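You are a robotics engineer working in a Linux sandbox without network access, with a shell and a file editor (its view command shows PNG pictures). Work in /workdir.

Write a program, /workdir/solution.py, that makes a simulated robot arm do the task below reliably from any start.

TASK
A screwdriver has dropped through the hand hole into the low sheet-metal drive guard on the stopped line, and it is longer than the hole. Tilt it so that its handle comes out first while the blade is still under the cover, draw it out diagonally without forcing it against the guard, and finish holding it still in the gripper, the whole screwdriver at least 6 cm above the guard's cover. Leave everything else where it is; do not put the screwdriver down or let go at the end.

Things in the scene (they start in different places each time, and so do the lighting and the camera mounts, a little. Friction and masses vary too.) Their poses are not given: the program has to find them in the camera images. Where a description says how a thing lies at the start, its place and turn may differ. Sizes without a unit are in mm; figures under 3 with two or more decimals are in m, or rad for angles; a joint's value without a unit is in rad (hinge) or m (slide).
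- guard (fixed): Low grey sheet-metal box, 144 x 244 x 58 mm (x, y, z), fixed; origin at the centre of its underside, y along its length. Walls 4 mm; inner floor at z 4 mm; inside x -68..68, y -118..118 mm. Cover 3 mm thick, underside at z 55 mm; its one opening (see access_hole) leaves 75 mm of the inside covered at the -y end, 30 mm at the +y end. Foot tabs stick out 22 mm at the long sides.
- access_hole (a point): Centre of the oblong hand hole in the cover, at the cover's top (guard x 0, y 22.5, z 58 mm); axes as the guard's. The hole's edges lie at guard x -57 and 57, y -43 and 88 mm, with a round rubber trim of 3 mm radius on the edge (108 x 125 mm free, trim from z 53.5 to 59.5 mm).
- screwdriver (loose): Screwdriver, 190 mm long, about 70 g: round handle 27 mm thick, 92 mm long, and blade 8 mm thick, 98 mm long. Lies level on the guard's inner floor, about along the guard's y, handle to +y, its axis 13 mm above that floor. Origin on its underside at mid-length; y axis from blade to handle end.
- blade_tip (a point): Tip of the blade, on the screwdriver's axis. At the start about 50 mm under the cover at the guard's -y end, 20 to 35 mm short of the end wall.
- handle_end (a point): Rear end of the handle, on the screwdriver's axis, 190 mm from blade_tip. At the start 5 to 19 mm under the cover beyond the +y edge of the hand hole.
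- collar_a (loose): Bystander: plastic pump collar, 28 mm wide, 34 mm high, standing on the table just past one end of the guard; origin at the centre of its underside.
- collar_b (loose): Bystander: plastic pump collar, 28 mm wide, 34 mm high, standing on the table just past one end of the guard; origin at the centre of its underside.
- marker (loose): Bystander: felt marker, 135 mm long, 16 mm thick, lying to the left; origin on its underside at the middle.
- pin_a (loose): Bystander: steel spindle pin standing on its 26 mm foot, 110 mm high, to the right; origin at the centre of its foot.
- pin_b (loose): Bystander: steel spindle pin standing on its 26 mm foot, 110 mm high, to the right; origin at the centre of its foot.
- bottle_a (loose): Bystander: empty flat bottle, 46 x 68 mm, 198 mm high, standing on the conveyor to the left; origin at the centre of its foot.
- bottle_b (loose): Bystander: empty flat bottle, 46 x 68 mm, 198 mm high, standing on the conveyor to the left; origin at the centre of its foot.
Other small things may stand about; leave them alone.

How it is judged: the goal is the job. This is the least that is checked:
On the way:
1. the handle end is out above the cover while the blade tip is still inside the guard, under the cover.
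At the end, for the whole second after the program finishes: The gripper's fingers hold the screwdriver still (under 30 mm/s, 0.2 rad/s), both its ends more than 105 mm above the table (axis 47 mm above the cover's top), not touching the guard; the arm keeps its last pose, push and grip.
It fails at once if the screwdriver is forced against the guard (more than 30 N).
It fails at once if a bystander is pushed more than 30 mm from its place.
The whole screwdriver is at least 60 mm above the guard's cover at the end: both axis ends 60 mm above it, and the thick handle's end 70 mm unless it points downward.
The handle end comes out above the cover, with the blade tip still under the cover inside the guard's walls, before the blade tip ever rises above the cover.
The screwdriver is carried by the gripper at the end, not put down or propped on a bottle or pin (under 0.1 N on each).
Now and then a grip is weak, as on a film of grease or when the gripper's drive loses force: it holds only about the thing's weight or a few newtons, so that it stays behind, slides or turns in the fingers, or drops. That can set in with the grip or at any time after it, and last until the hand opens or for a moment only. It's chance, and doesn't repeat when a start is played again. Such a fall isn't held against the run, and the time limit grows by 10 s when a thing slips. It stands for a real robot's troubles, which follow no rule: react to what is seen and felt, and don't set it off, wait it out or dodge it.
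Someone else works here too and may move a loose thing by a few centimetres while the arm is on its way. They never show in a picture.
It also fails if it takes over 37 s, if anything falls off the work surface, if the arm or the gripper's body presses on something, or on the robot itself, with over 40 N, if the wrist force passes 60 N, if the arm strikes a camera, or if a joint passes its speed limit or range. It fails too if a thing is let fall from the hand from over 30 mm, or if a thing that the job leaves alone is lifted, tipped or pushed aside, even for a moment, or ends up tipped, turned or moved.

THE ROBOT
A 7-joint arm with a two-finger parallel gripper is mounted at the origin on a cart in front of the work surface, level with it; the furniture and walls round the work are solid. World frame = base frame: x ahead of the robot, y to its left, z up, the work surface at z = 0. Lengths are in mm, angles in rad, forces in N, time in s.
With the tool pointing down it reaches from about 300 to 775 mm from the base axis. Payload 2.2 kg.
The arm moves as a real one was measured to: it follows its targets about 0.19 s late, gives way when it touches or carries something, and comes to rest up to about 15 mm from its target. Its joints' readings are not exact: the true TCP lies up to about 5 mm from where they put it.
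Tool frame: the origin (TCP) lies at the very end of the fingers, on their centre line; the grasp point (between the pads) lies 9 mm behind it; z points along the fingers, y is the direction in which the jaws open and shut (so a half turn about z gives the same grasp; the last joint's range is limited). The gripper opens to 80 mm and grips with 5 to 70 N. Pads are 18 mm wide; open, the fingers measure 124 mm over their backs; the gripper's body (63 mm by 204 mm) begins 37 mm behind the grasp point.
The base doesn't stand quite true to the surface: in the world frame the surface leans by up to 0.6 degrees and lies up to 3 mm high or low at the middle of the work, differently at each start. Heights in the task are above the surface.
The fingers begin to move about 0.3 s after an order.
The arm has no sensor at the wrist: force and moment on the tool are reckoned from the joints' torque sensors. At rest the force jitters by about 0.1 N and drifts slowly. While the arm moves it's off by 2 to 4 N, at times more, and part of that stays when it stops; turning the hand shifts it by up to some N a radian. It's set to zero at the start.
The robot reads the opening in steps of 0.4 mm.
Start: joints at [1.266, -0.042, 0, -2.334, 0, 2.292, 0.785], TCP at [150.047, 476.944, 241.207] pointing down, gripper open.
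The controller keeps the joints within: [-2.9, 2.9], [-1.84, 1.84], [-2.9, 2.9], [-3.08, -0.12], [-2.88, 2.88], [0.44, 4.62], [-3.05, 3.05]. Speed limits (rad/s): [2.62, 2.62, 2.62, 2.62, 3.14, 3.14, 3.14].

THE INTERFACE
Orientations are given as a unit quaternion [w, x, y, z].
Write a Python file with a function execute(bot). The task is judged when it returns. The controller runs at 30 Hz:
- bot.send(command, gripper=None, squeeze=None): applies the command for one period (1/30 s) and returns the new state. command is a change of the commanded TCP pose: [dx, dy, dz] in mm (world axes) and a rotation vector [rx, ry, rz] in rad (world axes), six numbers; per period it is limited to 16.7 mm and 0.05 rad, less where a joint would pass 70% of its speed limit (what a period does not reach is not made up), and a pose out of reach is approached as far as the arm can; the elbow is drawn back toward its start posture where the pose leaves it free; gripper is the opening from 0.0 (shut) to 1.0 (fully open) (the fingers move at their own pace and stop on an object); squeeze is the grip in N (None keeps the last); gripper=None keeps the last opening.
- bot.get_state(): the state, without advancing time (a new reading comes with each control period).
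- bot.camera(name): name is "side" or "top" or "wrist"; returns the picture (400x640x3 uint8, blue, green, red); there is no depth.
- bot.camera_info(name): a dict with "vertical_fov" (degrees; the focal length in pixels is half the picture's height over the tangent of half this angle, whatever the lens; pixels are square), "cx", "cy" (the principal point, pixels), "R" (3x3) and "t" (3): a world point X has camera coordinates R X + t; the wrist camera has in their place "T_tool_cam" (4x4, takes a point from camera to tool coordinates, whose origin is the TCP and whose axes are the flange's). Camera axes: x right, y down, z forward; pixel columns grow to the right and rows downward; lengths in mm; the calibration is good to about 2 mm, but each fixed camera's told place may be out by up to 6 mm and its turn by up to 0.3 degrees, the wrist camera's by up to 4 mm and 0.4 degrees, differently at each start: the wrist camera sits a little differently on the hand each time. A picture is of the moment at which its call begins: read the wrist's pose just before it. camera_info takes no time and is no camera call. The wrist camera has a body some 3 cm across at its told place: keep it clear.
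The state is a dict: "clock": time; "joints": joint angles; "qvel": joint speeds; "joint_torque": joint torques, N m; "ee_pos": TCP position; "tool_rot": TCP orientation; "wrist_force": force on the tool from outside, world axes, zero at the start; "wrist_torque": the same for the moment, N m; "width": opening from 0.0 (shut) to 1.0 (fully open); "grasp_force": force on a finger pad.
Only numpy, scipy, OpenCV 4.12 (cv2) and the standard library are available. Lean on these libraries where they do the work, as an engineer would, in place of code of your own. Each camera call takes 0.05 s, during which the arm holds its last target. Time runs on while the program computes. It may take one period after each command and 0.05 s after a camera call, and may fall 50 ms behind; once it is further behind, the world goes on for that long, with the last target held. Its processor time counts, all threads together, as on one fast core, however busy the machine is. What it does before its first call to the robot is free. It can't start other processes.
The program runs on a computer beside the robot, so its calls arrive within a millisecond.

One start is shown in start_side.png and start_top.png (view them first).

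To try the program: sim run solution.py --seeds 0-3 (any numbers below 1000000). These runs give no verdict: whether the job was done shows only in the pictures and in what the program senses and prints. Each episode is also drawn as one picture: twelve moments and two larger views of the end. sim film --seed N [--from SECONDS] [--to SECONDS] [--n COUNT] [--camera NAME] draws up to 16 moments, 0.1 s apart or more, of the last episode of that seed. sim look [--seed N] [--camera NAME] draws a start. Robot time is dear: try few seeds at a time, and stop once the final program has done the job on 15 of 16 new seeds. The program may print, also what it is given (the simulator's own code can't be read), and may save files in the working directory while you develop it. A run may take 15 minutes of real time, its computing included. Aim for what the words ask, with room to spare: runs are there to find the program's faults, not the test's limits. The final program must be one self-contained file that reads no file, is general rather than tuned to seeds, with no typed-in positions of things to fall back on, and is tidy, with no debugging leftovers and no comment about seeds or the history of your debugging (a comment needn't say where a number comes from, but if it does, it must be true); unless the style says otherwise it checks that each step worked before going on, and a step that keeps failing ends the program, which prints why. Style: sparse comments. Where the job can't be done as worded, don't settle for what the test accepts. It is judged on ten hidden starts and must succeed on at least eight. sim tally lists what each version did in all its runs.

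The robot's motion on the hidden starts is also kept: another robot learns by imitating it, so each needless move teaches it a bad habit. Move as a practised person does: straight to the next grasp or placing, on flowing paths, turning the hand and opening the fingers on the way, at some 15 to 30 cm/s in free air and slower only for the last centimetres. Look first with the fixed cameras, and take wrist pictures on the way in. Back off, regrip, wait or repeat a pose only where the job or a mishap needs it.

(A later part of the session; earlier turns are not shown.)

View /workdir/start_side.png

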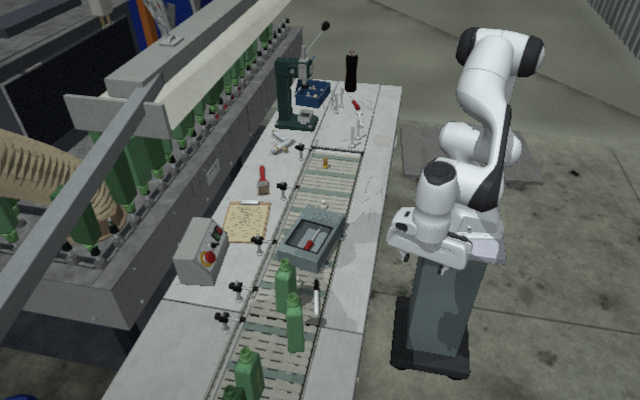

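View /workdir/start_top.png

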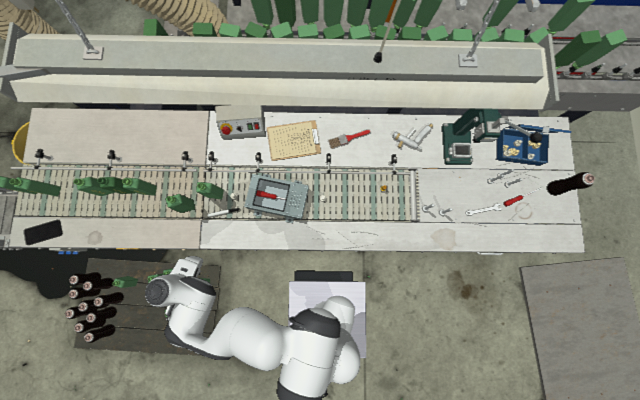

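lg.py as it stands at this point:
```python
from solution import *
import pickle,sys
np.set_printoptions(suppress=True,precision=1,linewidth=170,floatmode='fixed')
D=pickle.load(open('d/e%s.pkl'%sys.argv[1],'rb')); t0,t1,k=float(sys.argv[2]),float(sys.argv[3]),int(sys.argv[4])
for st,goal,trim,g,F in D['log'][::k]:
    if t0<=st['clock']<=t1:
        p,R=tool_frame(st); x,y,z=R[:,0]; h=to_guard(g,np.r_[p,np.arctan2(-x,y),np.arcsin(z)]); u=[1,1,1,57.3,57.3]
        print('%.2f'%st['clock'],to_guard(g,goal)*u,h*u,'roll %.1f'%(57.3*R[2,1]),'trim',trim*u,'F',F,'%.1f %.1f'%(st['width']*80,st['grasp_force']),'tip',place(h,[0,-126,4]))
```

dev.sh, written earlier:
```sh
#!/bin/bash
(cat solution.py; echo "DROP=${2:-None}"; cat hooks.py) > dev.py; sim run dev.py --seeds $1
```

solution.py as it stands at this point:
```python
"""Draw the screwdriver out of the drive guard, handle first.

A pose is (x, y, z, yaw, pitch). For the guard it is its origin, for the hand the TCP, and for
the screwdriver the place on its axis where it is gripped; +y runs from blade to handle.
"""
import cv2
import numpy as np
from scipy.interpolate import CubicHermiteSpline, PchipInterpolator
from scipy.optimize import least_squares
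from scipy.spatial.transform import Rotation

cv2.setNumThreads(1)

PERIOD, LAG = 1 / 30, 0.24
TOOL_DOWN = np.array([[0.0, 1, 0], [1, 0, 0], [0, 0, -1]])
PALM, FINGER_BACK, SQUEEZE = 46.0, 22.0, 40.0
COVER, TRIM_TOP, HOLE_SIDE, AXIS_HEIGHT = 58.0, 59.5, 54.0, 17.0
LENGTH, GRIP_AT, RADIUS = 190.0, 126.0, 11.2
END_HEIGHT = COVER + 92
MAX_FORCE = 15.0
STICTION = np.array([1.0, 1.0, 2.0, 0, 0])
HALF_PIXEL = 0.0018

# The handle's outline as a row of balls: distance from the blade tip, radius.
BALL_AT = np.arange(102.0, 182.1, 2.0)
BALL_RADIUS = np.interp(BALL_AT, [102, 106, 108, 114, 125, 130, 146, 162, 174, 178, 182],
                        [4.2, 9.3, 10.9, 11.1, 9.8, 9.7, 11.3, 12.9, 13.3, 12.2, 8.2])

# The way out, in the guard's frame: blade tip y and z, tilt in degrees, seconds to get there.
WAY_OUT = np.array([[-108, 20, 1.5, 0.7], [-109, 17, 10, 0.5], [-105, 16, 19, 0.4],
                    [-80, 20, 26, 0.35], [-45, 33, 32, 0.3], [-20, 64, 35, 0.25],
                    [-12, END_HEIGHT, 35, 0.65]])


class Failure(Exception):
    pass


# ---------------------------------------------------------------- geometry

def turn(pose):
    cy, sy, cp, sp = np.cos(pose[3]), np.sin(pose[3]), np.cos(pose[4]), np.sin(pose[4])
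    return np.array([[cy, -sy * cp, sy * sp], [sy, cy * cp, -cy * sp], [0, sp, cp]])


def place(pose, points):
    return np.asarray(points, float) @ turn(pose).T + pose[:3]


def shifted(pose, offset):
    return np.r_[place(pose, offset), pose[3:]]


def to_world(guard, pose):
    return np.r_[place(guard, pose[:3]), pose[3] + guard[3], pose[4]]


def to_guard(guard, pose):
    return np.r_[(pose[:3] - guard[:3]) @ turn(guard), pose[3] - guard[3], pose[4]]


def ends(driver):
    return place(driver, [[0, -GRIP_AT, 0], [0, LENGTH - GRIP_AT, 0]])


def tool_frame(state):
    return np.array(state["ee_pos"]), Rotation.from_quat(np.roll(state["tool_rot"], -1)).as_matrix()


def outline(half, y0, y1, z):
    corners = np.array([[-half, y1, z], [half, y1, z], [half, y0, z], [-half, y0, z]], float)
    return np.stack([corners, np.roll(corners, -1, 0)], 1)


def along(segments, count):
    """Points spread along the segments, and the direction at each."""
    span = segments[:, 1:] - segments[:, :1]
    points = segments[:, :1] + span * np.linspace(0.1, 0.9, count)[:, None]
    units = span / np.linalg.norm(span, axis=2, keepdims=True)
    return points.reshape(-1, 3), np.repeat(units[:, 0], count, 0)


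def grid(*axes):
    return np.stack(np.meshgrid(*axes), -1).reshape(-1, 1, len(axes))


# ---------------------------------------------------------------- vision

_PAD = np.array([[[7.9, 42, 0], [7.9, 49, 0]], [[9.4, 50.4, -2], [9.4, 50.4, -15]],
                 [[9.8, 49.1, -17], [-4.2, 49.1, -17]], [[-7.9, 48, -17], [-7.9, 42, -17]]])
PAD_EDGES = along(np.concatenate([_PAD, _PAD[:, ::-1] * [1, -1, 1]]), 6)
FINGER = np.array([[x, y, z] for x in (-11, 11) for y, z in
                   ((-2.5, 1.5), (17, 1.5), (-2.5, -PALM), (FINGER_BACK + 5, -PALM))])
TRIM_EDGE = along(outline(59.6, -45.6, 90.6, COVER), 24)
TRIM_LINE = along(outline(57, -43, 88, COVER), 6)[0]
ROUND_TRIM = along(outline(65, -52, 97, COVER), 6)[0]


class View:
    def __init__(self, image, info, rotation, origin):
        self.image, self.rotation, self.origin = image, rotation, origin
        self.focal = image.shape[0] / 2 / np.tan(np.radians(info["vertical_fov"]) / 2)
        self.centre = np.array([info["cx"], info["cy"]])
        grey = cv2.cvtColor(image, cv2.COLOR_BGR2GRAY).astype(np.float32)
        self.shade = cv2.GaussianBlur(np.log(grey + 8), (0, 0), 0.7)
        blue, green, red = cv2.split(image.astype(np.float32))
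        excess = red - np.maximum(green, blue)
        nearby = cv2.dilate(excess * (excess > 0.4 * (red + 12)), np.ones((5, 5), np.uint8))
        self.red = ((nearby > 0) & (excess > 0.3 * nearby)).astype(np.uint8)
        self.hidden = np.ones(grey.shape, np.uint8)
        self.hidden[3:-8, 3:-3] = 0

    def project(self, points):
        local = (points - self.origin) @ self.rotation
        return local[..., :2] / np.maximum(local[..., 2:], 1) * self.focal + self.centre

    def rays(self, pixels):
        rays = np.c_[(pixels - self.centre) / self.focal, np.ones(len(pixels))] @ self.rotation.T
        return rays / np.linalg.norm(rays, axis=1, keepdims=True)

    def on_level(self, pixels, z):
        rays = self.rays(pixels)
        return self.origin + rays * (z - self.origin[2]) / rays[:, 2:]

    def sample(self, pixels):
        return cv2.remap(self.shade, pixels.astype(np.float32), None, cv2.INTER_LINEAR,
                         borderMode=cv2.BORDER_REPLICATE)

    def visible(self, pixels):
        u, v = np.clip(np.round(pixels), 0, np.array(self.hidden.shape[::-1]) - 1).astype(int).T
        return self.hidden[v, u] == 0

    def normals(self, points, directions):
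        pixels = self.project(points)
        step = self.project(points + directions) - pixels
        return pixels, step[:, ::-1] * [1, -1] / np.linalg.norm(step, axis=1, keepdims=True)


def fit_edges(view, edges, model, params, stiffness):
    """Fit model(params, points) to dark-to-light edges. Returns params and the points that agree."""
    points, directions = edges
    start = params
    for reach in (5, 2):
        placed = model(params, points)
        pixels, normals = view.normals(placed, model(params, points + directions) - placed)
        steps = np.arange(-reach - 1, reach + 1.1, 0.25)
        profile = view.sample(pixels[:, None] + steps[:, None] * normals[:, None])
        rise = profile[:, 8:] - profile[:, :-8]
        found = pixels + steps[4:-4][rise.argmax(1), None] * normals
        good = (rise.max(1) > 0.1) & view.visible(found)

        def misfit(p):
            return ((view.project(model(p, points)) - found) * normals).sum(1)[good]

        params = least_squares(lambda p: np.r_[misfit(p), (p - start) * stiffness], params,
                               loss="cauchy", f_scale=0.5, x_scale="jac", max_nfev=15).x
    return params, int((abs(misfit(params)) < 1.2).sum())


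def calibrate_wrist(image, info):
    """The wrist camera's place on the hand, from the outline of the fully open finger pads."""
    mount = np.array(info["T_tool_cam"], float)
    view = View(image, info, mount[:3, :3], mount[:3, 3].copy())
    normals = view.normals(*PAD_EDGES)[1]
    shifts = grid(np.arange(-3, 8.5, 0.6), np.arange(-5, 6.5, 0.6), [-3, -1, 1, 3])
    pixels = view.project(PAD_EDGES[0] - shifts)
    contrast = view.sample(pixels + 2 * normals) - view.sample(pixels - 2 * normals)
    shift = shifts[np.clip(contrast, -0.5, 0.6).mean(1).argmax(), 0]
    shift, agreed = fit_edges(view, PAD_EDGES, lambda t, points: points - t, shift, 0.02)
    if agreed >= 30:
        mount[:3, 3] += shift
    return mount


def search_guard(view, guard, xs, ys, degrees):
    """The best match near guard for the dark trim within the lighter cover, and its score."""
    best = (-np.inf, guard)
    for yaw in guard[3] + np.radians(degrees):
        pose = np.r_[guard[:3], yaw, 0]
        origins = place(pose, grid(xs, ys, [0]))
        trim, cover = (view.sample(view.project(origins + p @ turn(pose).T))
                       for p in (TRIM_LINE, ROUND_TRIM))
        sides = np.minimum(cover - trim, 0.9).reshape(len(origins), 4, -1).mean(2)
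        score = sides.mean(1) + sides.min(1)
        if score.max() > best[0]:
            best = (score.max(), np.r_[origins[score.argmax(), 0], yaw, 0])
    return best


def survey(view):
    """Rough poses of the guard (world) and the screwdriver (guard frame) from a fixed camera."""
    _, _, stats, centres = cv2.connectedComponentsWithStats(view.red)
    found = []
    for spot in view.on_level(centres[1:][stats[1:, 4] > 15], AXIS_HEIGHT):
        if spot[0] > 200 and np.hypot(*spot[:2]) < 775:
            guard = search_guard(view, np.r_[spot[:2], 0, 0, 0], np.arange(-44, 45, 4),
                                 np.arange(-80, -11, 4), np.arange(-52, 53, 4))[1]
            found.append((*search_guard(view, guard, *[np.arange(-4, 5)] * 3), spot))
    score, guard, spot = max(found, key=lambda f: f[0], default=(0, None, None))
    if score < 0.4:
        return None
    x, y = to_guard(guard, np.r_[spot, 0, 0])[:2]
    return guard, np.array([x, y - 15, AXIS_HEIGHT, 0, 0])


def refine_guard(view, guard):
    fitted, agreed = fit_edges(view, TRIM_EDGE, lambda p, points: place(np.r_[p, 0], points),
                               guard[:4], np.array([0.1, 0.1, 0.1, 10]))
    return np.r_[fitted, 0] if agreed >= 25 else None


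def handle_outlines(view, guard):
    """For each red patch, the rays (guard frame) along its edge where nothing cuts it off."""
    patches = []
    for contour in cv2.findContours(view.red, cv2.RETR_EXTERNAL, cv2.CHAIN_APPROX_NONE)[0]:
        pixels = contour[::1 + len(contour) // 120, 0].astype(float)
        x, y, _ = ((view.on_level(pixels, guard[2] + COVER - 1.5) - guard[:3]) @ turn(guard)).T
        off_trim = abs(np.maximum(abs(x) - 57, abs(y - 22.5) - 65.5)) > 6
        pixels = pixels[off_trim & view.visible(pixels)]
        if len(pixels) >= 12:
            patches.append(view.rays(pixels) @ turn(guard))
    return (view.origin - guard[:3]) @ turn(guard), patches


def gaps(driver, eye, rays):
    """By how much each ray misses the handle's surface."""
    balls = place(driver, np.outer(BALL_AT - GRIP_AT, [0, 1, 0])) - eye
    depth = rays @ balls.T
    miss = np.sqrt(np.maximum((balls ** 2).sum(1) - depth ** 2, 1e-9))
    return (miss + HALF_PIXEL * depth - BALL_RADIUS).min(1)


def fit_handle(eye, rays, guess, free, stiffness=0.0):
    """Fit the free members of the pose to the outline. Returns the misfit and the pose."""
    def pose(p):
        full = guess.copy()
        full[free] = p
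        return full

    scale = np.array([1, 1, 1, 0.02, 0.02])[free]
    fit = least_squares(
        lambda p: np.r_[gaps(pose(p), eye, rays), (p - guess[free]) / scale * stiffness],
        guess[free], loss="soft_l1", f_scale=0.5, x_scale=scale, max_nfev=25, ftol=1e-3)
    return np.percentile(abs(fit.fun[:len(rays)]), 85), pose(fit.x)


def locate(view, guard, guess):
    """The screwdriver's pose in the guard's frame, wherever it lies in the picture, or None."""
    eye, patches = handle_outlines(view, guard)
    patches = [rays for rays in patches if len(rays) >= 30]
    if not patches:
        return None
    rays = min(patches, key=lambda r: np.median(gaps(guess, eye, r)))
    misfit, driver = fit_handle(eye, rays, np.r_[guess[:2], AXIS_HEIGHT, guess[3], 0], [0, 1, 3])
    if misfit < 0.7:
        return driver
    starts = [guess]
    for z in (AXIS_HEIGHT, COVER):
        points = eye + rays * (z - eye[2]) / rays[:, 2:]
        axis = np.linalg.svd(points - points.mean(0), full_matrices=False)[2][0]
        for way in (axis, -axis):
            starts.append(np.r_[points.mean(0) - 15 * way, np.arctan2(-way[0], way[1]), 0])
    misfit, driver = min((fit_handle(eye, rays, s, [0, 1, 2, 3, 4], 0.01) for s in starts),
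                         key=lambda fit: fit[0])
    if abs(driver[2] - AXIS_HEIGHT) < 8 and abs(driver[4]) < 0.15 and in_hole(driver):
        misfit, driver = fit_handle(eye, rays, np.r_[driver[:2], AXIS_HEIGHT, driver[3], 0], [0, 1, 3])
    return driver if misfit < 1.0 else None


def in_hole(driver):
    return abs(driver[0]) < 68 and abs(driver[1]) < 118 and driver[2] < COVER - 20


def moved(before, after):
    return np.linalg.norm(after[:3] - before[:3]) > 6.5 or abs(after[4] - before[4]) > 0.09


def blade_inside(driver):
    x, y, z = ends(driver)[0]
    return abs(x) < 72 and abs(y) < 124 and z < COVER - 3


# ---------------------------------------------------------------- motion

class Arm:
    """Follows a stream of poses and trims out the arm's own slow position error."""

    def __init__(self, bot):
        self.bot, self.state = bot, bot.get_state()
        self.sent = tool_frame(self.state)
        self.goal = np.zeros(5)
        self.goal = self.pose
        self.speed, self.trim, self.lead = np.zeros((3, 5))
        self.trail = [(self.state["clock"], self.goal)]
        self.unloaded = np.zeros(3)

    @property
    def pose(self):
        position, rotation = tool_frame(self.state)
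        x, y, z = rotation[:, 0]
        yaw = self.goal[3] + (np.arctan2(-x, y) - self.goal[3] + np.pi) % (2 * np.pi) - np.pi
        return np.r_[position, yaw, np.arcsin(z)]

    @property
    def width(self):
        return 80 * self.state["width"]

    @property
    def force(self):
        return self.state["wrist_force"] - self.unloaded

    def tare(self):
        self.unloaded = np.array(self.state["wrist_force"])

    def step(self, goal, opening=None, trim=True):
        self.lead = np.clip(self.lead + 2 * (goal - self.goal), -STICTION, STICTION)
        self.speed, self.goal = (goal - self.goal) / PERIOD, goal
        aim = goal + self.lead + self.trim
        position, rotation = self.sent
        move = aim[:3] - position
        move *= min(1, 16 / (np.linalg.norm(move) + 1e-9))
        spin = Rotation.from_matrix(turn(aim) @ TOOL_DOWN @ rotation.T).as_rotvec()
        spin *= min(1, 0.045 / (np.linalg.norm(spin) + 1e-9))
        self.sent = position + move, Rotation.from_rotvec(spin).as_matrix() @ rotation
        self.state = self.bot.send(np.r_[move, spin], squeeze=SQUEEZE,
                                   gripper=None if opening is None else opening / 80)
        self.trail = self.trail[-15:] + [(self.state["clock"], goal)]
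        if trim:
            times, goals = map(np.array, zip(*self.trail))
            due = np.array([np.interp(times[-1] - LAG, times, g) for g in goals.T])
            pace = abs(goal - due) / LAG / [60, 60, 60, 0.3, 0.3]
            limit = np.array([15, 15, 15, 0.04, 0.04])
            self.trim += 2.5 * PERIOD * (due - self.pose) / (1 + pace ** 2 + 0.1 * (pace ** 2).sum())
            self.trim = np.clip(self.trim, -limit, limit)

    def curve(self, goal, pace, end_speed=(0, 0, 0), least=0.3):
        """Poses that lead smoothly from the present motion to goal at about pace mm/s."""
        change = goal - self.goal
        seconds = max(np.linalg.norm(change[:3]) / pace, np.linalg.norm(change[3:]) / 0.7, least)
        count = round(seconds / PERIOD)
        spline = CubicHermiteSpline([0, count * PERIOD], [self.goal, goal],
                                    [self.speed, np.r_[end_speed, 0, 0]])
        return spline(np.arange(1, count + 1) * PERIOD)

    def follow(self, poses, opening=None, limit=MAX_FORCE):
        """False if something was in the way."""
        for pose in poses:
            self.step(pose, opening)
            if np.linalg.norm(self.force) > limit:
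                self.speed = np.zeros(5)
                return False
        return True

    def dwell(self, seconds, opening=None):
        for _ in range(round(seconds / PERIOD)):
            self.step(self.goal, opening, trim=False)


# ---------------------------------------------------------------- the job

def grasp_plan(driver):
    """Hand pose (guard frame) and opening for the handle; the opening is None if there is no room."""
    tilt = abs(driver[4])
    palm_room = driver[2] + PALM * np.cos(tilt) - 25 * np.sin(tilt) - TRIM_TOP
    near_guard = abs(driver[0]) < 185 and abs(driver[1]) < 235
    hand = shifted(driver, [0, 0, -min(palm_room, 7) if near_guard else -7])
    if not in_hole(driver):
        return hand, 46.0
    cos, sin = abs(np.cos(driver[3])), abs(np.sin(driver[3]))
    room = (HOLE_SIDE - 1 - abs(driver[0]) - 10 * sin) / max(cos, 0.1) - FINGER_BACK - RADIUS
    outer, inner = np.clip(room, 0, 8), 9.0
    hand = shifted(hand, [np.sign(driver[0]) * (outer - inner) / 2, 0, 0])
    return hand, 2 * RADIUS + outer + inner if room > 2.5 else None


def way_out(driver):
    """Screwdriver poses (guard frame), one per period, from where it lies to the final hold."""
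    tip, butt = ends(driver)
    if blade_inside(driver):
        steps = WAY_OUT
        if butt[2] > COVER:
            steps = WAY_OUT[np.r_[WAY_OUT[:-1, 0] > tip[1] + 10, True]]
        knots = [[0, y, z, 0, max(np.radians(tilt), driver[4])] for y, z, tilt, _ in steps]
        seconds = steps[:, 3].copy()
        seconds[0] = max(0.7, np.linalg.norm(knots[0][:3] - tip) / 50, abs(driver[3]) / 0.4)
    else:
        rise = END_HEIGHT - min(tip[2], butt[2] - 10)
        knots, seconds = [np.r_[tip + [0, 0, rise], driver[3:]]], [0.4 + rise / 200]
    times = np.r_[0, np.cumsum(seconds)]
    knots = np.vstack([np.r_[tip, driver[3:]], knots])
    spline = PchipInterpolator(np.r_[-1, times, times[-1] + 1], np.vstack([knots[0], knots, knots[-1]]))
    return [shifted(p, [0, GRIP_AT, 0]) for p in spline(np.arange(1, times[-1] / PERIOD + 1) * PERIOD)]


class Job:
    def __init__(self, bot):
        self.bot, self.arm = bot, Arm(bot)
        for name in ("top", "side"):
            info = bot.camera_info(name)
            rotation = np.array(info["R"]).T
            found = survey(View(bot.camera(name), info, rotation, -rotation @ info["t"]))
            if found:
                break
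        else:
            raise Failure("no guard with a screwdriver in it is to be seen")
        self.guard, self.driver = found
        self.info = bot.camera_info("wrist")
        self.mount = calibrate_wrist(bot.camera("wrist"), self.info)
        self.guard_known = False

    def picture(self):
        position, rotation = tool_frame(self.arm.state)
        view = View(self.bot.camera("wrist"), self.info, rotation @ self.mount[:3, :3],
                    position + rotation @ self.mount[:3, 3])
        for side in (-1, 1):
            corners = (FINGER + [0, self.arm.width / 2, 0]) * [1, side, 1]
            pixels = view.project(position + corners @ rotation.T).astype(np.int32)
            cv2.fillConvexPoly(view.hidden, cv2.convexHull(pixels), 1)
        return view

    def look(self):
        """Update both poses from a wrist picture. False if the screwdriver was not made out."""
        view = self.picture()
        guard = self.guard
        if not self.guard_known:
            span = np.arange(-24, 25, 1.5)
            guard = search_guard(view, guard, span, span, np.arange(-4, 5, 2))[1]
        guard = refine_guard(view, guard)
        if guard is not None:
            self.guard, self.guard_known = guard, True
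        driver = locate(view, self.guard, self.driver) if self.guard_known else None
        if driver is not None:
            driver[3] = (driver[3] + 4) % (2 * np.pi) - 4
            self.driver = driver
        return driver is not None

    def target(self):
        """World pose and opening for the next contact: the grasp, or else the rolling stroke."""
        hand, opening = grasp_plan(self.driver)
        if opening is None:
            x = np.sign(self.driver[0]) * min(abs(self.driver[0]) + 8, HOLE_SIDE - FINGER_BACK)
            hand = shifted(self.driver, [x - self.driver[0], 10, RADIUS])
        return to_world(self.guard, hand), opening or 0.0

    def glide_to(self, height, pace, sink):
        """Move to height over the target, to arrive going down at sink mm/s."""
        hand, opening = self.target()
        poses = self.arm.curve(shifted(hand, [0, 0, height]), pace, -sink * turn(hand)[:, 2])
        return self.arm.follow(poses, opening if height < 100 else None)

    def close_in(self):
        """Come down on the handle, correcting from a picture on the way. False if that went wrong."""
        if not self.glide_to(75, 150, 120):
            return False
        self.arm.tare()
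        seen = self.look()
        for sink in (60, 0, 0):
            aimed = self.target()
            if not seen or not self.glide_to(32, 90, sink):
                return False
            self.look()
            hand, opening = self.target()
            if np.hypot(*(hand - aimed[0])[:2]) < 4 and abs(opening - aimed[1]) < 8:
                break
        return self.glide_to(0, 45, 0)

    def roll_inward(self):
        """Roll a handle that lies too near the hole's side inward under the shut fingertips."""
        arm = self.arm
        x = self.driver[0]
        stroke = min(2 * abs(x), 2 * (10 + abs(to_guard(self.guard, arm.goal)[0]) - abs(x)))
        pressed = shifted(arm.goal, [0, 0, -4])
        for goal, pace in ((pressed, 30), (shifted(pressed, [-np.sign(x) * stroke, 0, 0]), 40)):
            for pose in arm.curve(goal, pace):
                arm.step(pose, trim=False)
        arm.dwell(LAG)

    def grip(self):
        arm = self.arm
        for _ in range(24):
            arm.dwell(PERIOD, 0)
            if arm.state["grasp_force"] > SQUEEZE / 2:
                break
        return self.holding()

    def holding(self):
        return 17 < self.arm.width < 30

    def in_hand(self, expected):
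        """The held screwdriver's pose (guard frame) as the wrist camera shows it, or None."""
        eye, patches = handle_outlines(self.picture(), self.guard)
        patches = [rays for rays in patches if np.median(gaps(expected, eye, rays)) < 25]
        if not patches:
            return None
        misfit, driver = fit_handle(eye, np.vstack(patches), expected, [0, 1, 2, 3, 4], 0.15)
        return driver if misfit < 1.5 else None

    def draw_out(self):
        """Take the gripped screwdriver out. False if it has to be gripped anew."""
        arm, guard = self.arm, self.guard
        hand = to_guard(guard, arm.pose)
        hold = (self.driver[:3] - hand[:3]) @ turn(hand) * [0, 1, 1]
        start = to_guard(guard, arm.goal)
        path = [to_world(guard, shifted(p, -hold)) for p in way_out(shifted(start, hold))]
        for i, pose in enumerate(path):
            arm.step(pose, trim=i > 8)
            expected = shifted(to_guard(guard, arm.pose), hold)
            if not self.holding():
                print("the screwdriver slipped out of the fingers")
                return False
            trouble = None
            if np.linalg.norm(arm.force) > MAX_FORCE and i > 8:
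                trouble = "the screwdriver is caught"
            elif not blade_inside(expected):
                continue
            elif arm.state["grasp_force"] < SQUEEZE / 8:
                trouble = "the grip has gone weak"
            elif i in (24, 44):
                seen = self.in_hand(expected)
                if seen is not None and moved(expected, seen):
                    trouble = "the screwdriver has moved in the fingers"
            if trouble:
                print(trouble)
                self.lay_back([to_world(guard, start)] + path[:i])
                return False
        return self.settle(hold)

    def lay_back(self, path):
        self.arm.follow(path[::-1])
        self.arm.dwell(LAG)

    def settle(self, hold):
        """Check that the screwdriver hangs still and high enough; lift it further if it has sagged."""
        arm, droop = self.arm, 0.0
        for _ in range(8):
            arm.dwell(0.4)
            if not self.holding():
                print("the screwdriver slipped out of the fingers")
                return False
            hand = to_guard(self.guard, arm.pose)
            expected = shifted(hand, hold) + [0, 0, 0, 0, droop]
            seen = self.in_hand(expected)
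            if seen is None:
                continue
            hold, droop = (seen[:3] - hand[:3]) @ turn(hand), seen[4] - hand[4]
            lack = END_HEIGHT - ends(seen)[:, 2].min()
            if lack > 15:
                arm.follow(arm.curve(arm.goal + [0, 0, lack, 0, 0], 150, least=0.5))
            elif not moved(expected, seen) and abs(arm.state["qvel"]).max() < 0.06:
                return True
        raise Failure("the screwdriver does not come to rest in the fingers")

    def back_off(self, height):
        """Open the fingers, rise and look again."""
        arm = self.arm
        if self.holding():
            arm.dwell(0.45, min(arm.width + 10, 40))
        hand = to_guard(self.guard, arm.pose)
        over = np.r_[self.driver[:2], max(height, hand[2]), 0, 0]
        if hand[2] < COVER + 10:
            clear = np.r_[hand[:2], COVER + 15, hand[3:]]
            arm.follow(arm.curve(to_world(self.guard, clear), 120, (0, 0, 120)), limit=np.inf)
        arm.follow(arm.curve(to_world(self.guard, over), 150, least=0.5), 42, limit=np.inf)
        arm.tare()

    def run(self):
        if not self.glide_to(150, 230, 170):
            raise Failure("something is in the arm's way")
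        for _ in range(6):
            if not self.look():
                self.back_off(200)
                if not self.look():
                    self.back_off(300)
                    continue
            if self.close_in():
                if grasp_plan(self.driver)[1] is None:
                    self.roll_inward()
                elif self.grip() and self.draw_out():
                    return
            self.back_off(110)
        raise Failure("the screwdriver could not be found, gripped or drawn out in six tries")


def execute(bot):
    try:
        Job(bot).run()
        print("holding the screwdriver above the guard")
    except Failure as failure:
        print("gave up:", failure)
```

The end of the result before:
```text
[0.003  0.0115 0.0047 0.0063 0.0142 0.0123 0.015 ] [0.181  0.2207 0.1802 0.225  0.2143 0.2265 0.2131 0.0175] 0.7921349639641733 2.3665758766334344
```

```bash
cd /workdir; python3 - <<'E'
s=open('solution.py').read()
def rep(a,b):
    global s
    assert s.count(a)==1,a
    s=s.replace(a,b)
rep("1 / 30, 0.24","1 / 30, 0.22")
rep("STICTION = np.array([1.0, 1.0, 2.0, 0, 0])\n","")
rep("HALF_PIXEL = 0.0018\n","""HALF_PIXEL = 0.0018

# Per joint: link length, offset and twist in quarter turns; the play that friction leaves (rad).
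LINKS = [(0, 333, 0), (0, 0, -1), (0, 316, 1), (82.5, 0, 1), (-82.5, 384, -1), (0, 0, 1), (88, 107, 1)]
STICTION = np.array([0.003, 0.011, 0.004, 0.006, 0.013, 0.012, 0.014])
""")
rep("""class Arm:
    \"\"\"Follows a stream of poses and trims out the arm's own slow position error.\"\"\"
""","""def jacobian(state):
    frame, origin, columns = np.eye(3), np.zeros(3), []
    for (length, offset, twist), angle in zip(LINKS, state["joints"]):
        origin = origin + length * frame[:, 0]
        frame = frame @ Rotation.from_euler("XZ", [twist * np.pi / 2, angle]).as_matrix()
        origin = origin + offset * frame[:, 2]
        columns.append(np.r_[np.cross(frame[:, 2], state["ee_pos"] - origin), frame[:, 2]])
    return np.transpose(columns)


def spin_between(before, after):
    return Rotation.from_matrix(after @ before.T).as_rotvec()


class Arm:
    \"\"\"Follows a stream of poses, leading the joints' friction and trimming out the error left.\"\"\"
""")
rep("self.speed, self.trim, self.lead = np.zeros((3, 5))","self.speed, self.trim, self.lead = np.zeros(5), np.zeros(5), np.zeros(7)")
rep("""        self.lead = np.clip(self.lead + 2 * (goal - self.goal), -STICTION, STICTION)
        self.speed, self.goal = (goal - self.goal) / PERIOD, goal
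        aim = goal + self.lead + self.trim
        position, rotation = self.sent
        move = aim[:3] - position
""","""        lead = self.friction_lead(goal)
        self.speed, self.goal = (goal - self.goal) / PERIOD, goal
        aim = goal + self.trim
        position, rotation = self.sent
        move = aim[:3] + lead[:3] - position
""")
rep("spin = Rotation.from_matrix(turn(aim) @ TOOL_DOWN @ rotation.T).as_rotvec()","spin = spin_between(rotation, turn(aim) @ TOOL_DOWN) + lead[3:]")
rep("""    def step(self, goal""","""    def friction_lead(self, goal):
        twist = np.r_[goal[:3] - self.goal[:3], spin_between(turn(self.goal), turn(goal))]
        matrix, drift = jacobian(self.state), self.state["qvel"] * PERIOD
        joint_step = drift + np.linalg.pinv(matrix) @ (twist - matrix @ drift)
        self.lead = np.clip(self.lead + 2 * joint_step, -STICTION, STICTION)
        return matrix @ self.lead

    def is_still(self):
        twist = jacobian(self.state) @ self.state["qvel"]
        return np.linalg.norm(twist[:3]) < 14 and np.linalg.norm(twist[3:]) < 0.07

    def step(self, goal""")
rep("""abs(arm.state["qvel"]).max() < 0.06""","arm.is_still()")
rep("""        if not self.glide_to(75, 150, 120):
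            return False
        self.arm.tare()
        seen = self.look()
        for sink in (60, 0, 0):
            aimed = self.target()
            if not seen or not self.glide_to(32, 90, sink):
                return False
""","""        if self.arm.goal[2] - self.target()[0][2] > 100:
            if not (self.glide_to(75, 150, 120) and self.look()):
                return False
            self.arm.tare()
        for sink in (60, 0, 0):
            aimed = self.target()
            if not self.glide_to(32, 90, sink):
                return False
""")
rep("[0, 0, -4])","[0, 0, -3])")
rep("""        arm.dwell(LAG)

    def grip""","""        arm.dwell(LAG)
        self.driver[0] -= np.sign(x) * stroke / 2

    def grip""")
rep("""            self.back_off(110)
""","""            self.back_off(150 if self.fallen else 70)
""")
s=s.replace("""                print("the screwdriver slipped out of the fingers")
                return False""","""                return self.lost()""")
rep("""    def lay_back(""","""    def lost(self):
        print("the screwdriver slipped out of the fingers")
        self.fallen = self.arm.pose[2] - self.guard[2] > 35
        return False

    def lay_back(""")
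rep("self.guard_known = False\n","self.guard_known = self.fallen = False\n")
open('solution.py','w').write(s)
E
./dev.sh 53-53; ./dev.sh 15-15;  python3 lg.py 6 2.5 9 3
```

```text
seed 53: ran (12.5 s)
  peaks (forces smoothed over 0.04 s; joint_speed as a share of its limit): {'wrist_N': 4.77, 'joint_speed': 0.36}
  printed:
    1.93 look True hand [-43.88  49.47 202.49  -1.83  -0.02] g [440.2  117.91   3.73   0.35   0.  ] d [-26.91  27.03  17.    -2.87   0.  ] cpu 0.023
    2.45 look True hand [-37.12  40.16 132.73  -1.82   0.26] g [439.43 120.65   3.83   0.35   0.  ] d [-26.88  27.13  17.    -2.95   0.  ] cpu 0.015
    2.97 look True hand [-35.13  34.69  76.52  -2.94  -0.2 ] g [439.41 122.43   3.8    0.35   0.  ] d [-26.87  26.31  17.    -2.83   0.  ] cpu 0.013
    3.72 close_in True hand [-30.8   35.76  33.56  -2.82  -0.16] w 0.4 gf 0.0 F [ 1.27 -0.3  -2.03]
    4.98 roll_inward None hand [-1.56 34.42 28.09 -2.49  0.19] w 0.4 gf 2.0 F [-2.25 -1.1   2.07]
    5.88 back_off None hand [-6.45 30.43 74.33 -0.75  0.06] 
    5.88 look True hand [-6.39 30.81 73.57 -0.72  0.06] g [439.48 122.04   4.56   0.35   0.  ] d [-15.66  27.49  17.    -4.78   0.  ] cpu 0.013
    6.23 look True hand [-18.07  24.42  63.96  -2.46  -0.11] g [439.49 122.25   4.33   0.35   0.  ] d [-14.69  27.54  17.    -4.83   0.  ] cpu 0.012
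    6.98 close_in True hand [-10.46  27.91  21.89  -5.18  -0.05] w 35.6 gf 0.3 F [ 0.39 -2.62  0.5 ]
    7.48 grip True hand [-10.99  29.57  13.28  -5.02  -0.02] w 22.6 gf 40.0 F [ 0.3  -2.93  0.03]
    8.32 in_hand  hand [-0.3  20.88 16.84 -0.54  1.14] diff [ 0.78  2.88 -1.02  0.19  0.12] ends [3.37 3.06] cpu 0.010
    9.03 in_hand  hand [ 2.4  15.57 39.61 -0.18 11.85] diff [0.97 4.31 1.01 0.06 0.05] ends [4.55 4.52] cpu 0.011
    11.15 in_hand  hand [  0.8   93.84 223.25   0.46  34.48] diff [0.93 3.52 2.63 0.12 0.04] ends [4.54 4.47] cpu 0.011
    11.15 settle True hand [  0.8   93.84 223.25   0.46  34.48] w 22.2 gf 40.0 F [-0.62 -2.59 -1.88]
    11.15 draw_out True hand [  0.8   93.84 223.25   0.46  34.48] 
    holding the screwdriver above the guard
    saved 5
seed 53 drawn, picture: /workdir/pics/film_11_53.png
1 run
seed 15: ran (10.42 s)
  peaks (forces smoothed over 0.04 s; joint_speed as a share of its limit): {'wrist_N': 4.14, 'joint_speed': 0.37}
  printed:
    2.37 look True hand [-31.54  43.56 199.37  -0.25   0.45] g [454.33  12.25  -2.85  -0.36   0.  ] d [-3.97 32.47 17.   19.63  0.  ] cpu 0.030
    2.95 look True hand [-13.63  31.34 114.7   12.6   -0.41] g [455.28  16.16  -3.    -0.35   0.  ] d [-4.31 32.45 17.   19.35  0.  ] cpu 0.020
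    3.47 look True hand [-0.27 30.72 62.87 20.36 -0.35] g [454.08  18.6   -2.37  -0.36   0.  ] d [-3.81 33.   17.   19.85  0.  ] cpu 0.016
    4.22 close_in True hand [-2.6  31.82 18.65 20.13 -0.06] w 39.5 gf 0.0 F [-0.33 -0.73 -1.87]
    4.75 grip True hand [-2.38 33.87 14.69 20.12  0.25] w 22.2 gf 40.0 F [-0.06 -2.07 -0.93]
    5.58 in_hand  hand [ 3.61 25.86 16.46  4.43  0.81] diff [ 0.64 -0.89  0.05  0.41 -1.16] ends [3.14 1.56] cpu 0.008
    6.30 in_hand  hand [-0.63 19.89 29.97 -0.11  7.99] diff [ 1.45  3.6   2.93  0.58 -0.97] ends [6.63 4.25] cpu 0.010
    8.62 in_hand  hand [ -2.76  90.   220.06   0.1   34.65] diff [ 0.96  2.06  2.34 -0.41 -1.41] ends [4.92 3.39] cpu 0.011
    9.07 in_hand  hand [ -3.45  87.6  219.43  -0.18  34.63] diff [-0.38  0.85 -1.38 -1.21  2.57] ends [7.71 1.45] cpu 0.009
    9.07 settle True hand [ -3.45  87.6  219.43  -0.18  34.63] w 22.2 gf 39.9 F [ 2.57 -1.08 -0.71]
    9.07 draw_out True hand [ -3.45  87.6  219.43  -0.18  34.63] 
    holding the screwdriver above the guard
    saved 6
seed 15 drawn, picture: /workdir/pics/film_12_15.png
1 run
2.55 [-13.3  39.9 144.7   3.0  -0.0] [-25.5  38.5 170.7   0.2  -0.3] roll -0.1 trim [-2.5  2.1 -0.6  0.3 -0.5] F [-0.9 -0.9  2.9] 80.1 0.0 tip [-25.2 -87.5 175.4]
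2.65 [-10.2  37.7 129.3   7.9  -0.0] [-24.4  39.6 156.8   1.6  -0.5] roll -0.1 trim [-1.0  2.1 -0.5  0.3 -0.4] F [-2.6 -0.7  1.0] 80.1 0.0 tip [-20.9 -86.4 161.9]
2.75 [ -7.0  35.3 114.7  13.4  -0.0] [-22.5  39.8 142.7   4.8  -0.4] roll -0.1 trim [-0.1  1.9 -0.4  0.2 -0.4] F [-3.3 -0.4  4.8] 79.0 0.0 tip [-12.0 -85.8 147.5]
2.85 [ -4.5  33.4 101.1  17.8  -0.0] [-19.3  37.8 128.2   9.2  -0.4] roll -0.1 trim [ 0.7  1.7 -0.2  0.2 -0.3] F [-1.5 -0.1  3.0] 70.9 0.0 tip [  0.8 -86.5 133.0]
2.95 [-3.5 32.6 88.5 19.6  0.0] [-14.7  35.1 114.5  13.7  -0.4] roll -0.0 trim [ 1.5  1.4 -0.1  0.1 -0.3] F [-1.4 -0.2 -0.1] 61.0 0.0 tip [ 15.1 -87.3 119.4]
3.10 [-2.4 29.0 77.0 19.0  0.0] [-7.3 27.9 96.5 16.8 -0.6] roll -0.0 trim [ 2.4  1.2  0.0  0.1 -0.2] F [ 0.5 -1.2 -3.5] 46.2 0.0 tip [ 29.2 -92.7 101.7]
3.20 [-2.7 30.1 66.6 19.3  0.0] [-4.4 27.7 87.2 18.0 -0.6] roll 0.0 trim [ 3.2  1.2  0.0  0.2 -0.1] F [ 1.2 -0.2 -2.1] 40.2 0.0 tip [ 34.6 -92.1  92.5]
3.30 [-3.3 31.4 57.5 19.4  0.0] [-2.3 29.5 78.6 18.8 -0.5] roll 0.2 trim [3.5 1.2 0.1 0.3 0.0] F [ 0.8  0.1 -1.2] 39.5 0.0 tip [ 38.4 -89.7  83.7]
3.40 [-3.7 32.4 49.8 19.4  0.0] [-1.7 31.5 69.6 19.3 -0.4] roll 0.2 trim [3.3 1.0 0.1 0.3 0.1] F [ 1.8 -2.3 -1.1] 39.5 0.0 tip [ 40.0 -87.3  74.5]
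3.55 [-2.4 30.8 42.8 20.2 -0.0] [-0.7 31.6 55.6 20.5 -0.3] roll 0.1 trim [ 2.9  0.8 -0.0  0.3  0.2] F [ 0.7 -1.7 -0.1] 39.5 0.0 tip [ 43.4 -86.4  60.3]
3.65 [-2.5 31.1 36.4 20.2 -0.0] [-1.0 31.7 48.4 20.5 -0.3] roll -0.0 trim [ 2.5  0.5 -0.2  0.2  0.3] F [ 1.5 -0.1 -2.1] 39.5 0.0 tip [ 43.1 -86.3  53.1]
3.75 [-2.7 31.5 30.3 20.1 -0.0] [-1.1 31.7 42.8 20.5 -0.3] roll -0.0 trim [ 2.2  0.4 -0.3  0.2  0.3] F [ 0.3 -0.1 -1.5] 39.5 0.0 tip [ 43.0 -86.3  47.4]
3.85 [-2.9 32.0 24.6 20.0 -0.0] [-1.2 31.8 37.5 20.4 -0.2] roll -0.0 trim [ 1.8  0.3 -0.3  0.1  0.4] F [ 1.2 -0.8  0.3] 39.5 0.0 tip [ 42.6 -86.3  41.9]
3.95 [-3.1 32.5 19.8 20.0 -0.0] [-1.6 31.8 31.9 20.2 -0.1] roll -0.0 trim [ 1.5  0.3 -0.3  0.1  0.4] F [ 0.8 -1.0 -1.5] 39.5 0.0 tip [ 42.0 -86.4  36.1]
4.05 [-3.2 32.9 16.1 19.9 -0.0] [-2.1 31.8 26.4 20.1 -0.1] roll -0.0 trim [ 1.3  0.3 -0.3  0.0  0.5] F [-1.2 -2.2 -1.2] 39.5 0.0 tip [ 41.3 -86.5  30.5]
4.15 [-3.3 33.1 13.9 19.9 -0.0] [-2.4 31.7 21.5 20.1 -0.1] roll -0.1 trim [ 1.2  0.5 -0.5 -0.0  0.5] F [ 1.5  0.4 -1.8] 39.5 0.0 tip [ 40.9 -86.6  25.6]
4.25 [-3.3 33.2 13.5 19.8  0.0] [-2.7 31.9 17.4 20.1 -0.1] roll -0.1 trim [ 1.1  0.7 -0.6 -0.0  0.5] F [-0.3 -0.7 -1.9] 39.5 0.0 tip [ 40.7 -86.4  21.6]
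4.35 [-3.3 33.2 13.5 19.8  0.0] [-2.8 32.3 14.8 20.2 -0.1] roll -0.2 trim [ 1.1  0.7 -0.6 -0.0  0.5] F [ 0.1 -2.0 -0.8] 39.5 0.0 tip [ 40.7 -85.9  18.9]
4.45 [-3.3 33.2 13.5 19.8  0.0] [-2.4 32.7 14.7 20.2 -0.0] roll -0.1 trim [ 1.1  0.7 -0.6 -0.0  0.5] F [-0.7 -2.5  0.4] 39.5 0.0 tip [ 41.1 -85.6  18.8]
4.55 [-3.3 33.2 13.5 19.8  0.0] [-2.3 33.3 14.8 20.2  0.1] roll -0.1 trim [ 1.1  0.7 -0.6 -0.0  0.5] F [-1.0 -1.8 -1.0] 38.1 0.0 tip [ 41.1 -85.0  18.6]
4.65 [-3.3 33.2 13.5 19.8  0.0] [-2.4 33.8 14.7 20.2  0.2] roll -0.1 trim [ 1.1  0.7 -0.6 -0.0  0.5] F [-0.7 -2.4 -1.3] 30.3 0.0 tip [ 41.0 -84.5  18.4]
4.75 [-3.3 33.2 13.5 19.8  0.0] [-2.4 33.9 14.7 20.1  0.2] roll -0.1 trim [ 1.1  0.7 -0.6 -0.0  0.5] F [-0.4 -2.1 -1.1] 22.2 40.0 tip [ 41.0 -84.5  18.1]
4.85 [-3.3 32.9 13.7 19.2  0.0] [-2.3 33.9 14.7 20.1  0.3] roll -0.0 trim [ 1.1  0.7 -0.6 -0.0  0.5] F [-0.7 -1.6  0.6] 22.2 40.0 tip [ 41.1 -84.4  18.0]
4.95 [-3.1 32.3 14.2 17.4  0.1] [-2.1 34.0 14.7 19.9  0.3] roll -0.0 trim [ 1.1  0.7 -0.6 -0.0  0.5] F [ 0.5 -1.1 -0.2] 22.2 40.0 tip [ 40.7 -84.5  18.0]
5.05 [-2.8 31.0 14.9 14.8  0.2] [-1.7 33.5 14.7 18.6  0.4] roll -0.0 trim [ 1.1  0.7 -0.6 -0.0  0.5] F [ 1.5 -0.8 -0.3] 22.2 40.0 tip [ 38.5 -85.9  17.9]
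5.15 [-2.3 29.2 15.9 11.7  0.3] [-0.8 31.7 14.7 16.4  0.4] roll -0.0 trim [ 0.9  0.8 -0.8  0.0  0.4] F [ 1.2 -0.3 -0.2] 22.2 40.0 tip [ 34.7 -89.2  17.9]
5.25 [-1.7 26.9 16.9  8.5  0.5] [ 0.5 29.1 14.7 13.7  0.4] roll -0.1 trim [ 0.5  1.2 -0.8  0.1  0.4] F [ 0.7 -0.7 -2.4] 22.2 40.0 tip [ 30.2 -93.3  17.9]
5.35 [-1.1 24.3 18.0  5.4  0.7] [ 1.6 27.1 14.8 10.8  0.4] roll -0.0 trim [ 0.0  1.8 -0.8  0.2  0.3] F [ 1.7  0.7 -3.8] 22.2 40.0 tip [ 25.3 -96.7  17.9]
5.45 [-0.6 21.7 19.1  2.7  0.9] [ 2.3 26.3 15.2  8.0  0.5] roll -0.0 trim [-0.5  2.3 -0.6  0.3  0.3] F [ 1.1  0.1 -3.0] 22.2 40.0 tip [ 19.8 -98.5  18.0]
5.55 [-0.2 19.5 20.1  0.8  1.2] [ 3.2 26.1 16.1  5.3  0.7] roll 0.1 trim [-1.3  2.6 -0.3  0.3  0.3] F [ 1.8  0.0 -3.6] 22.2 40.0 tip [ 14.7 -99.4  18.5]
5.70 [-0.0 18.4 20.9  0.0  1.5] [ 4.6 24.2 17.8  2.1  1.0] roll 0.2 trim [-2.4  2.6  0.1  0.4  0.3] F [ 2.0  0.9 -5.5] 22.2 40.0 tip [   9.3 -101.8   19.5]
5.80 [-0.0 18.0 22.2  0.0  2.1] [ 4.8 22.6 18.7  1.0  1.2] roll 0.2 trim [-3.9  2.2  0.5  0.3  0.3] F [ 1.6 -0.3 -3.8] 22.2 40.0 tip [   7.1 -103.5   20.0]
5.90 [-0.0 17.6 24.8  0.0  3.6] [ 3.9 21.9 19.5  0.7  1.6] roll 0.3 trim [-5.2  1.9  0.8  0.2  0.2] F [ 1.2 -1.8 -2.8] 22.2 40.0 tip [   5.5 -104.1   20.1]
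6.00 [-0.0 17.2 28.2  0.0  5.5] [ 2.2 22.6 20.7  0.4  2.5] roll 0.2 trim [-6.3  1.3  1.0  0.1  0.2] F [ 2.5 -0.0 -3.7] 22.2 40.0 tip [   3.1 -103.5   19.3]
6.10 [ 0.0 16.6 32.2  0.0  7.7] [ 0.4 23.0 22.7  0.2  4.0] roll 0.2 trim [-7.0  0.5  1.3 -0.0  0.1] F [ 2.1 -1.3 -3.5] 22.2 40.0 tip [   0.8 -103.0   17.9]
6.20 [-0.0 15.9 36.2  0.0  9.8] [-0.6 22.1 25.8  0.0  5.9] roll 0.1 trim [-7.4 -0.5  1.5 -0.0  0.1] F [ 2.5 -0.2 -3.9] 22.2 40.0 tip [  -0.6 -103.6   16.8]
6.30 [-0.0 15.3 40.3  0.0 11.8] [-0.6 19.9 30.0 -0.1  8.0] roll -0.0 trim [-7.6 -1.4  1.8 -0.0 -0.0] F [ 2.6 -0.6 -3.9] 22.2 40.0 tip [  -0.9 -105.4   16.4]
6.45 [ 0.0 15.0 44.9  0.0 14.1] [ 0.8 15.1 37.1 -0.2 10.8] roll 0.0 trim [-7.6 -1.8  1.9  0.0 -0.1] F [ 1.4  0.9 -4.0] 22.2 40.0 tip [   0.4 -109.4   17.3]
6.55 [-0.0 15.0 49.7  0.0 16.5] [ 1.5 13.1 41.3 -0.2 12.5] roll 0.2 trim [-7.8 -1.4  2.0  0.0 -0.1] F [ 2.9 -4.0 -4.0] 22.2 40.0 tip [   1.0 -110.8   18.0]
6.65 [ 0.0 15.1 54.4  0.0 18.7] [ 1.1 13.3 45.5 -0.2 14.4] roll 0.4 trim [-7.9 -0.9  1.8  0.1 -0.2] F [ 1.0 -1.4 -2.8] 22.2 40.0 tip [   0.7 -109.7   18.0]
6.75 [-0.0 17.2 59.0  0.0 20.8] [ 0.2 13.4 49.4 -0.1 16.4] roll 0.6 trim [-8.0 -0.5  1.6  0.1 -0.2] F [ 2.6 -1.6 -3.2] 22.2 40.0 tip [  -0.0 -108.6   17.7]
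6.85 [-0.0 22.8 64.2  0.0 22.8] [-2.0 13.9 52.7 -0.1 18.4] roll 0.3 trim [-7.8 -0.3  1.6  0.1 -0.3] F [ 2.1 -0.9 -3.1] 22.2 40.0 tip [  -2.2 -106.9   16.7]
6.95 [-0.0 30.0 69.7  0.0 24.8] [-2.9 15.9 57.0 -0.0 20.3] roll 0.2 trim [-7.3 -0.3  1.7  0.2 -0.3] F [ 2.2 -2.6 -2.9] 22.2 40.0 tip [  -2.9 -103.7   17.1]
7.05 [ 0.0 37.5 75.7  0.0 26.8] [-2.4 21.0 63.0  0.1 22.2] roll 0.3 trim [-6.8 -0.3  1.8  0.1 -0.2] F [ 0.9 -3.0 -1.8] 22.2 40.0 tip [ -2.3 -97.2  19.1]
7.15 [-0.0 46.9 83.3  0.0 28.9] [-1.8 28.7 69.7  0.2 24.2] roll 0.4 trim [-6.5 -0.4  1.8  0.1 -0.2] F [ 1.4 -3.2 -3.1] 22.2 39.9 tip [ -1.4 -87.8  21.7]
7.25 [-0.0 57.3 92.2  0.0 31.0] [-1.6 37.9 76.7  0.3 26.3] roll 0.3 trim [-6.3 -0.5  1.7  0.1 -0.2] F [ 0.6 -3.6 -3.3] 22.2 39.9 tip [ -1.0 -76.8  24.5]
7.35 [ -0.0  67.0 102.1   0.0  32.6] [-1.4 48.0 84.3  0.3 28.4] roll 0.3 trim [-6.2 -0.7  1.5  0.0 -0.2] F [-0.4 -2.7 -3.0] 22.2 39.9 tip [ -0.8 -64.7  27.9]
7.45 [ -0.0  77.4 117.3   0.0  34.1] [-1.0 58.3 92.8  0.4 30.4] roll 0.2 trim [-6.2 -0.9  1.4 -0.0 -0.2] F [ 1.4 -2.9 -3.8] 22.2 39.9 tip [ -0.3 -52.4  32.5]
7.55 [ -0.0  84.4 132.9   0.0  35.0] [ -0.8  69.2 103.3   0.2  32.3] roll 0.0 trim [-6.2 -1.1  1.3 -0.1 -0.2] F [ 1.6 -3.2 -3.2] 22.2 39.9 tip [ -0.4 -39.5  39.3]
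7.65 [ -0.0  86.8 147.2   0.0  35.0] [ -0.5  78.4 116.0   0.2  33.9] roll -0.1 trim [-6.3 -1.4  1.2 -0.1 -0.2] F [ 1.3 -1.9 -2.3] 22.2 39.9 tip [ -0.1 -28.4  48.9]
7.75 [ -0.0  88.8 164.0   0.0  35.0] [ -0.3  83.5 129.0   0.5  34.7] roll -0.1 trim [-6.3 -1.6  1.1 -0.1 -0.2] F [ 0.8 -2.6 -3.8] 22.2 39.9 tip [  0.7 -22.3  60.5]
7.85 [  0.0  90.3 181.6   0.0  35.0] [  0.9  87.1 143.6   0.5  35.3] roll -0.0 trim [-6.3 -1.6  1.2 -0.2 -0.2] F [ 2.4 -1.1 -2.6] 22.2 39.9 tip [  1.8 -18.1  74.1]
7.95 [  0.0  91.5 197.9   0.0  35.0] [  2.1  89.5 160.2   0.4  35.6] roll -0.0 trim [-6.6 -1.7  1.2 -0.3 -0.2] F [ 2.1 -3.1 -2.7] 22.2 39.9 tip [  2.9 -15.2  90.1]
8.05 [ -0.0  92.3 211.0   0.0  35.0] [  3.1  91.2 177.9   0.4  35.7] roll 0.0 trim [-6.9 -1.7  1.2 -0.3 -0.3] F [ 0.6 -2.6 -2.6] 22.2 39.9 tip [  3.8 -13.4 107.7]
8.15 [ -0.0  92.7 219.0   0.0  35.0] [  3.5  92.5 195.1   0.4  35.6] roll 0.1 trim [-7.5 -1.7  1.2 -0.4 -0.4] F [ 2.3 -1.6 -2.8] 22.2 39.9 tip [  4.2 -12.3 125.0]
8.25 [  0.0  92.8 220.6   0.0  35.0] [  3.0  93.0 209.4   0.4  35.4] roll 0.4 trim [-8.2 -1.6  1.1 -0.5 -0.5] F [ 0.9 -1.2 -1.5] 22.2 39.9 tip [  3.8 -12.0 139.7]
8.35 [  0.0  92.8 220.6   0.0  35.0] [  1.7  92.7 218.3   0.4  35.1] roll 0.6 trim [-8.2 -1.6  1.1 -0.5 -0.5] F [ 3.9 -2.0 -3.5] 22.2 39.9 tip [  2.4 -12.7 149.1]
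8.45 [  0.0  92.8 220.6   0.0  35.0] [ -0.3  91.8 221.3   0.3  34.8] roll 0.8 trim [-8.2 -1.6  1.1 -0.5 -0.5] F [ 1.8 -2.8 -2.3] 22.2 39.9 tip [  0.3 -13.9 152.6]
8.55 [  0.0  92.8 220.6   0.0  35.0] [ -2.1  90.8 220.8   0.2  34.7] roll 0.6 trim [-8.2 -1.6  1.1 -0.5 -0.5] F [ 3.4 -2.1 -1.9] 22.2 39.9 tip [ -1.7 -15.1 152.4]
8.70 [  0.0  92.8 220.6   0.0  35.0] [ -3.2  89.0 219.5   0.0  34.6] roll 0.4 trim [-8.2 -1.6  1.1 -0.5 -0.5] F [ 2.9 -0.9 -1.6] 22.2 39.9 tip [ -3.2 -17.0 151.2]
8.80 [  0.0  92.8 220.6   0.0  35.0] [ -3.3  88.2 219.2  -0.1  34.6] roll 0.4 trim [-8.2 -1.6  1.1 -0.5 -0.5] F [ 2.6 -1.2 -1.1] 22.2 39.9 tip [ -3.4 -17.7 151.0]
8.90 [  0.0  92.8 220.6   0.0  35.0] [ -3.3  87.9 219.3  -0.1  34.6] roll 0.3 trim [-8.2 -1.6  1.1 -0.5 -0.5] F [ 2.7 -0.5 -0.6] 22.2 39.9 tip [ -3.5 -18.1 151.0]
9.00 [  0.0  92.8 220.6   0.0  35.0] [ -3.4  87.7 219.4  -0.2  34.6] roll 0.3 trim [-8.2 -1.6  1.1 -0.5 -0.5] F [ 3.0 -1.0 -1.3] 22.2 39.9 tip [ -3.7 -18.2 151.1]
```

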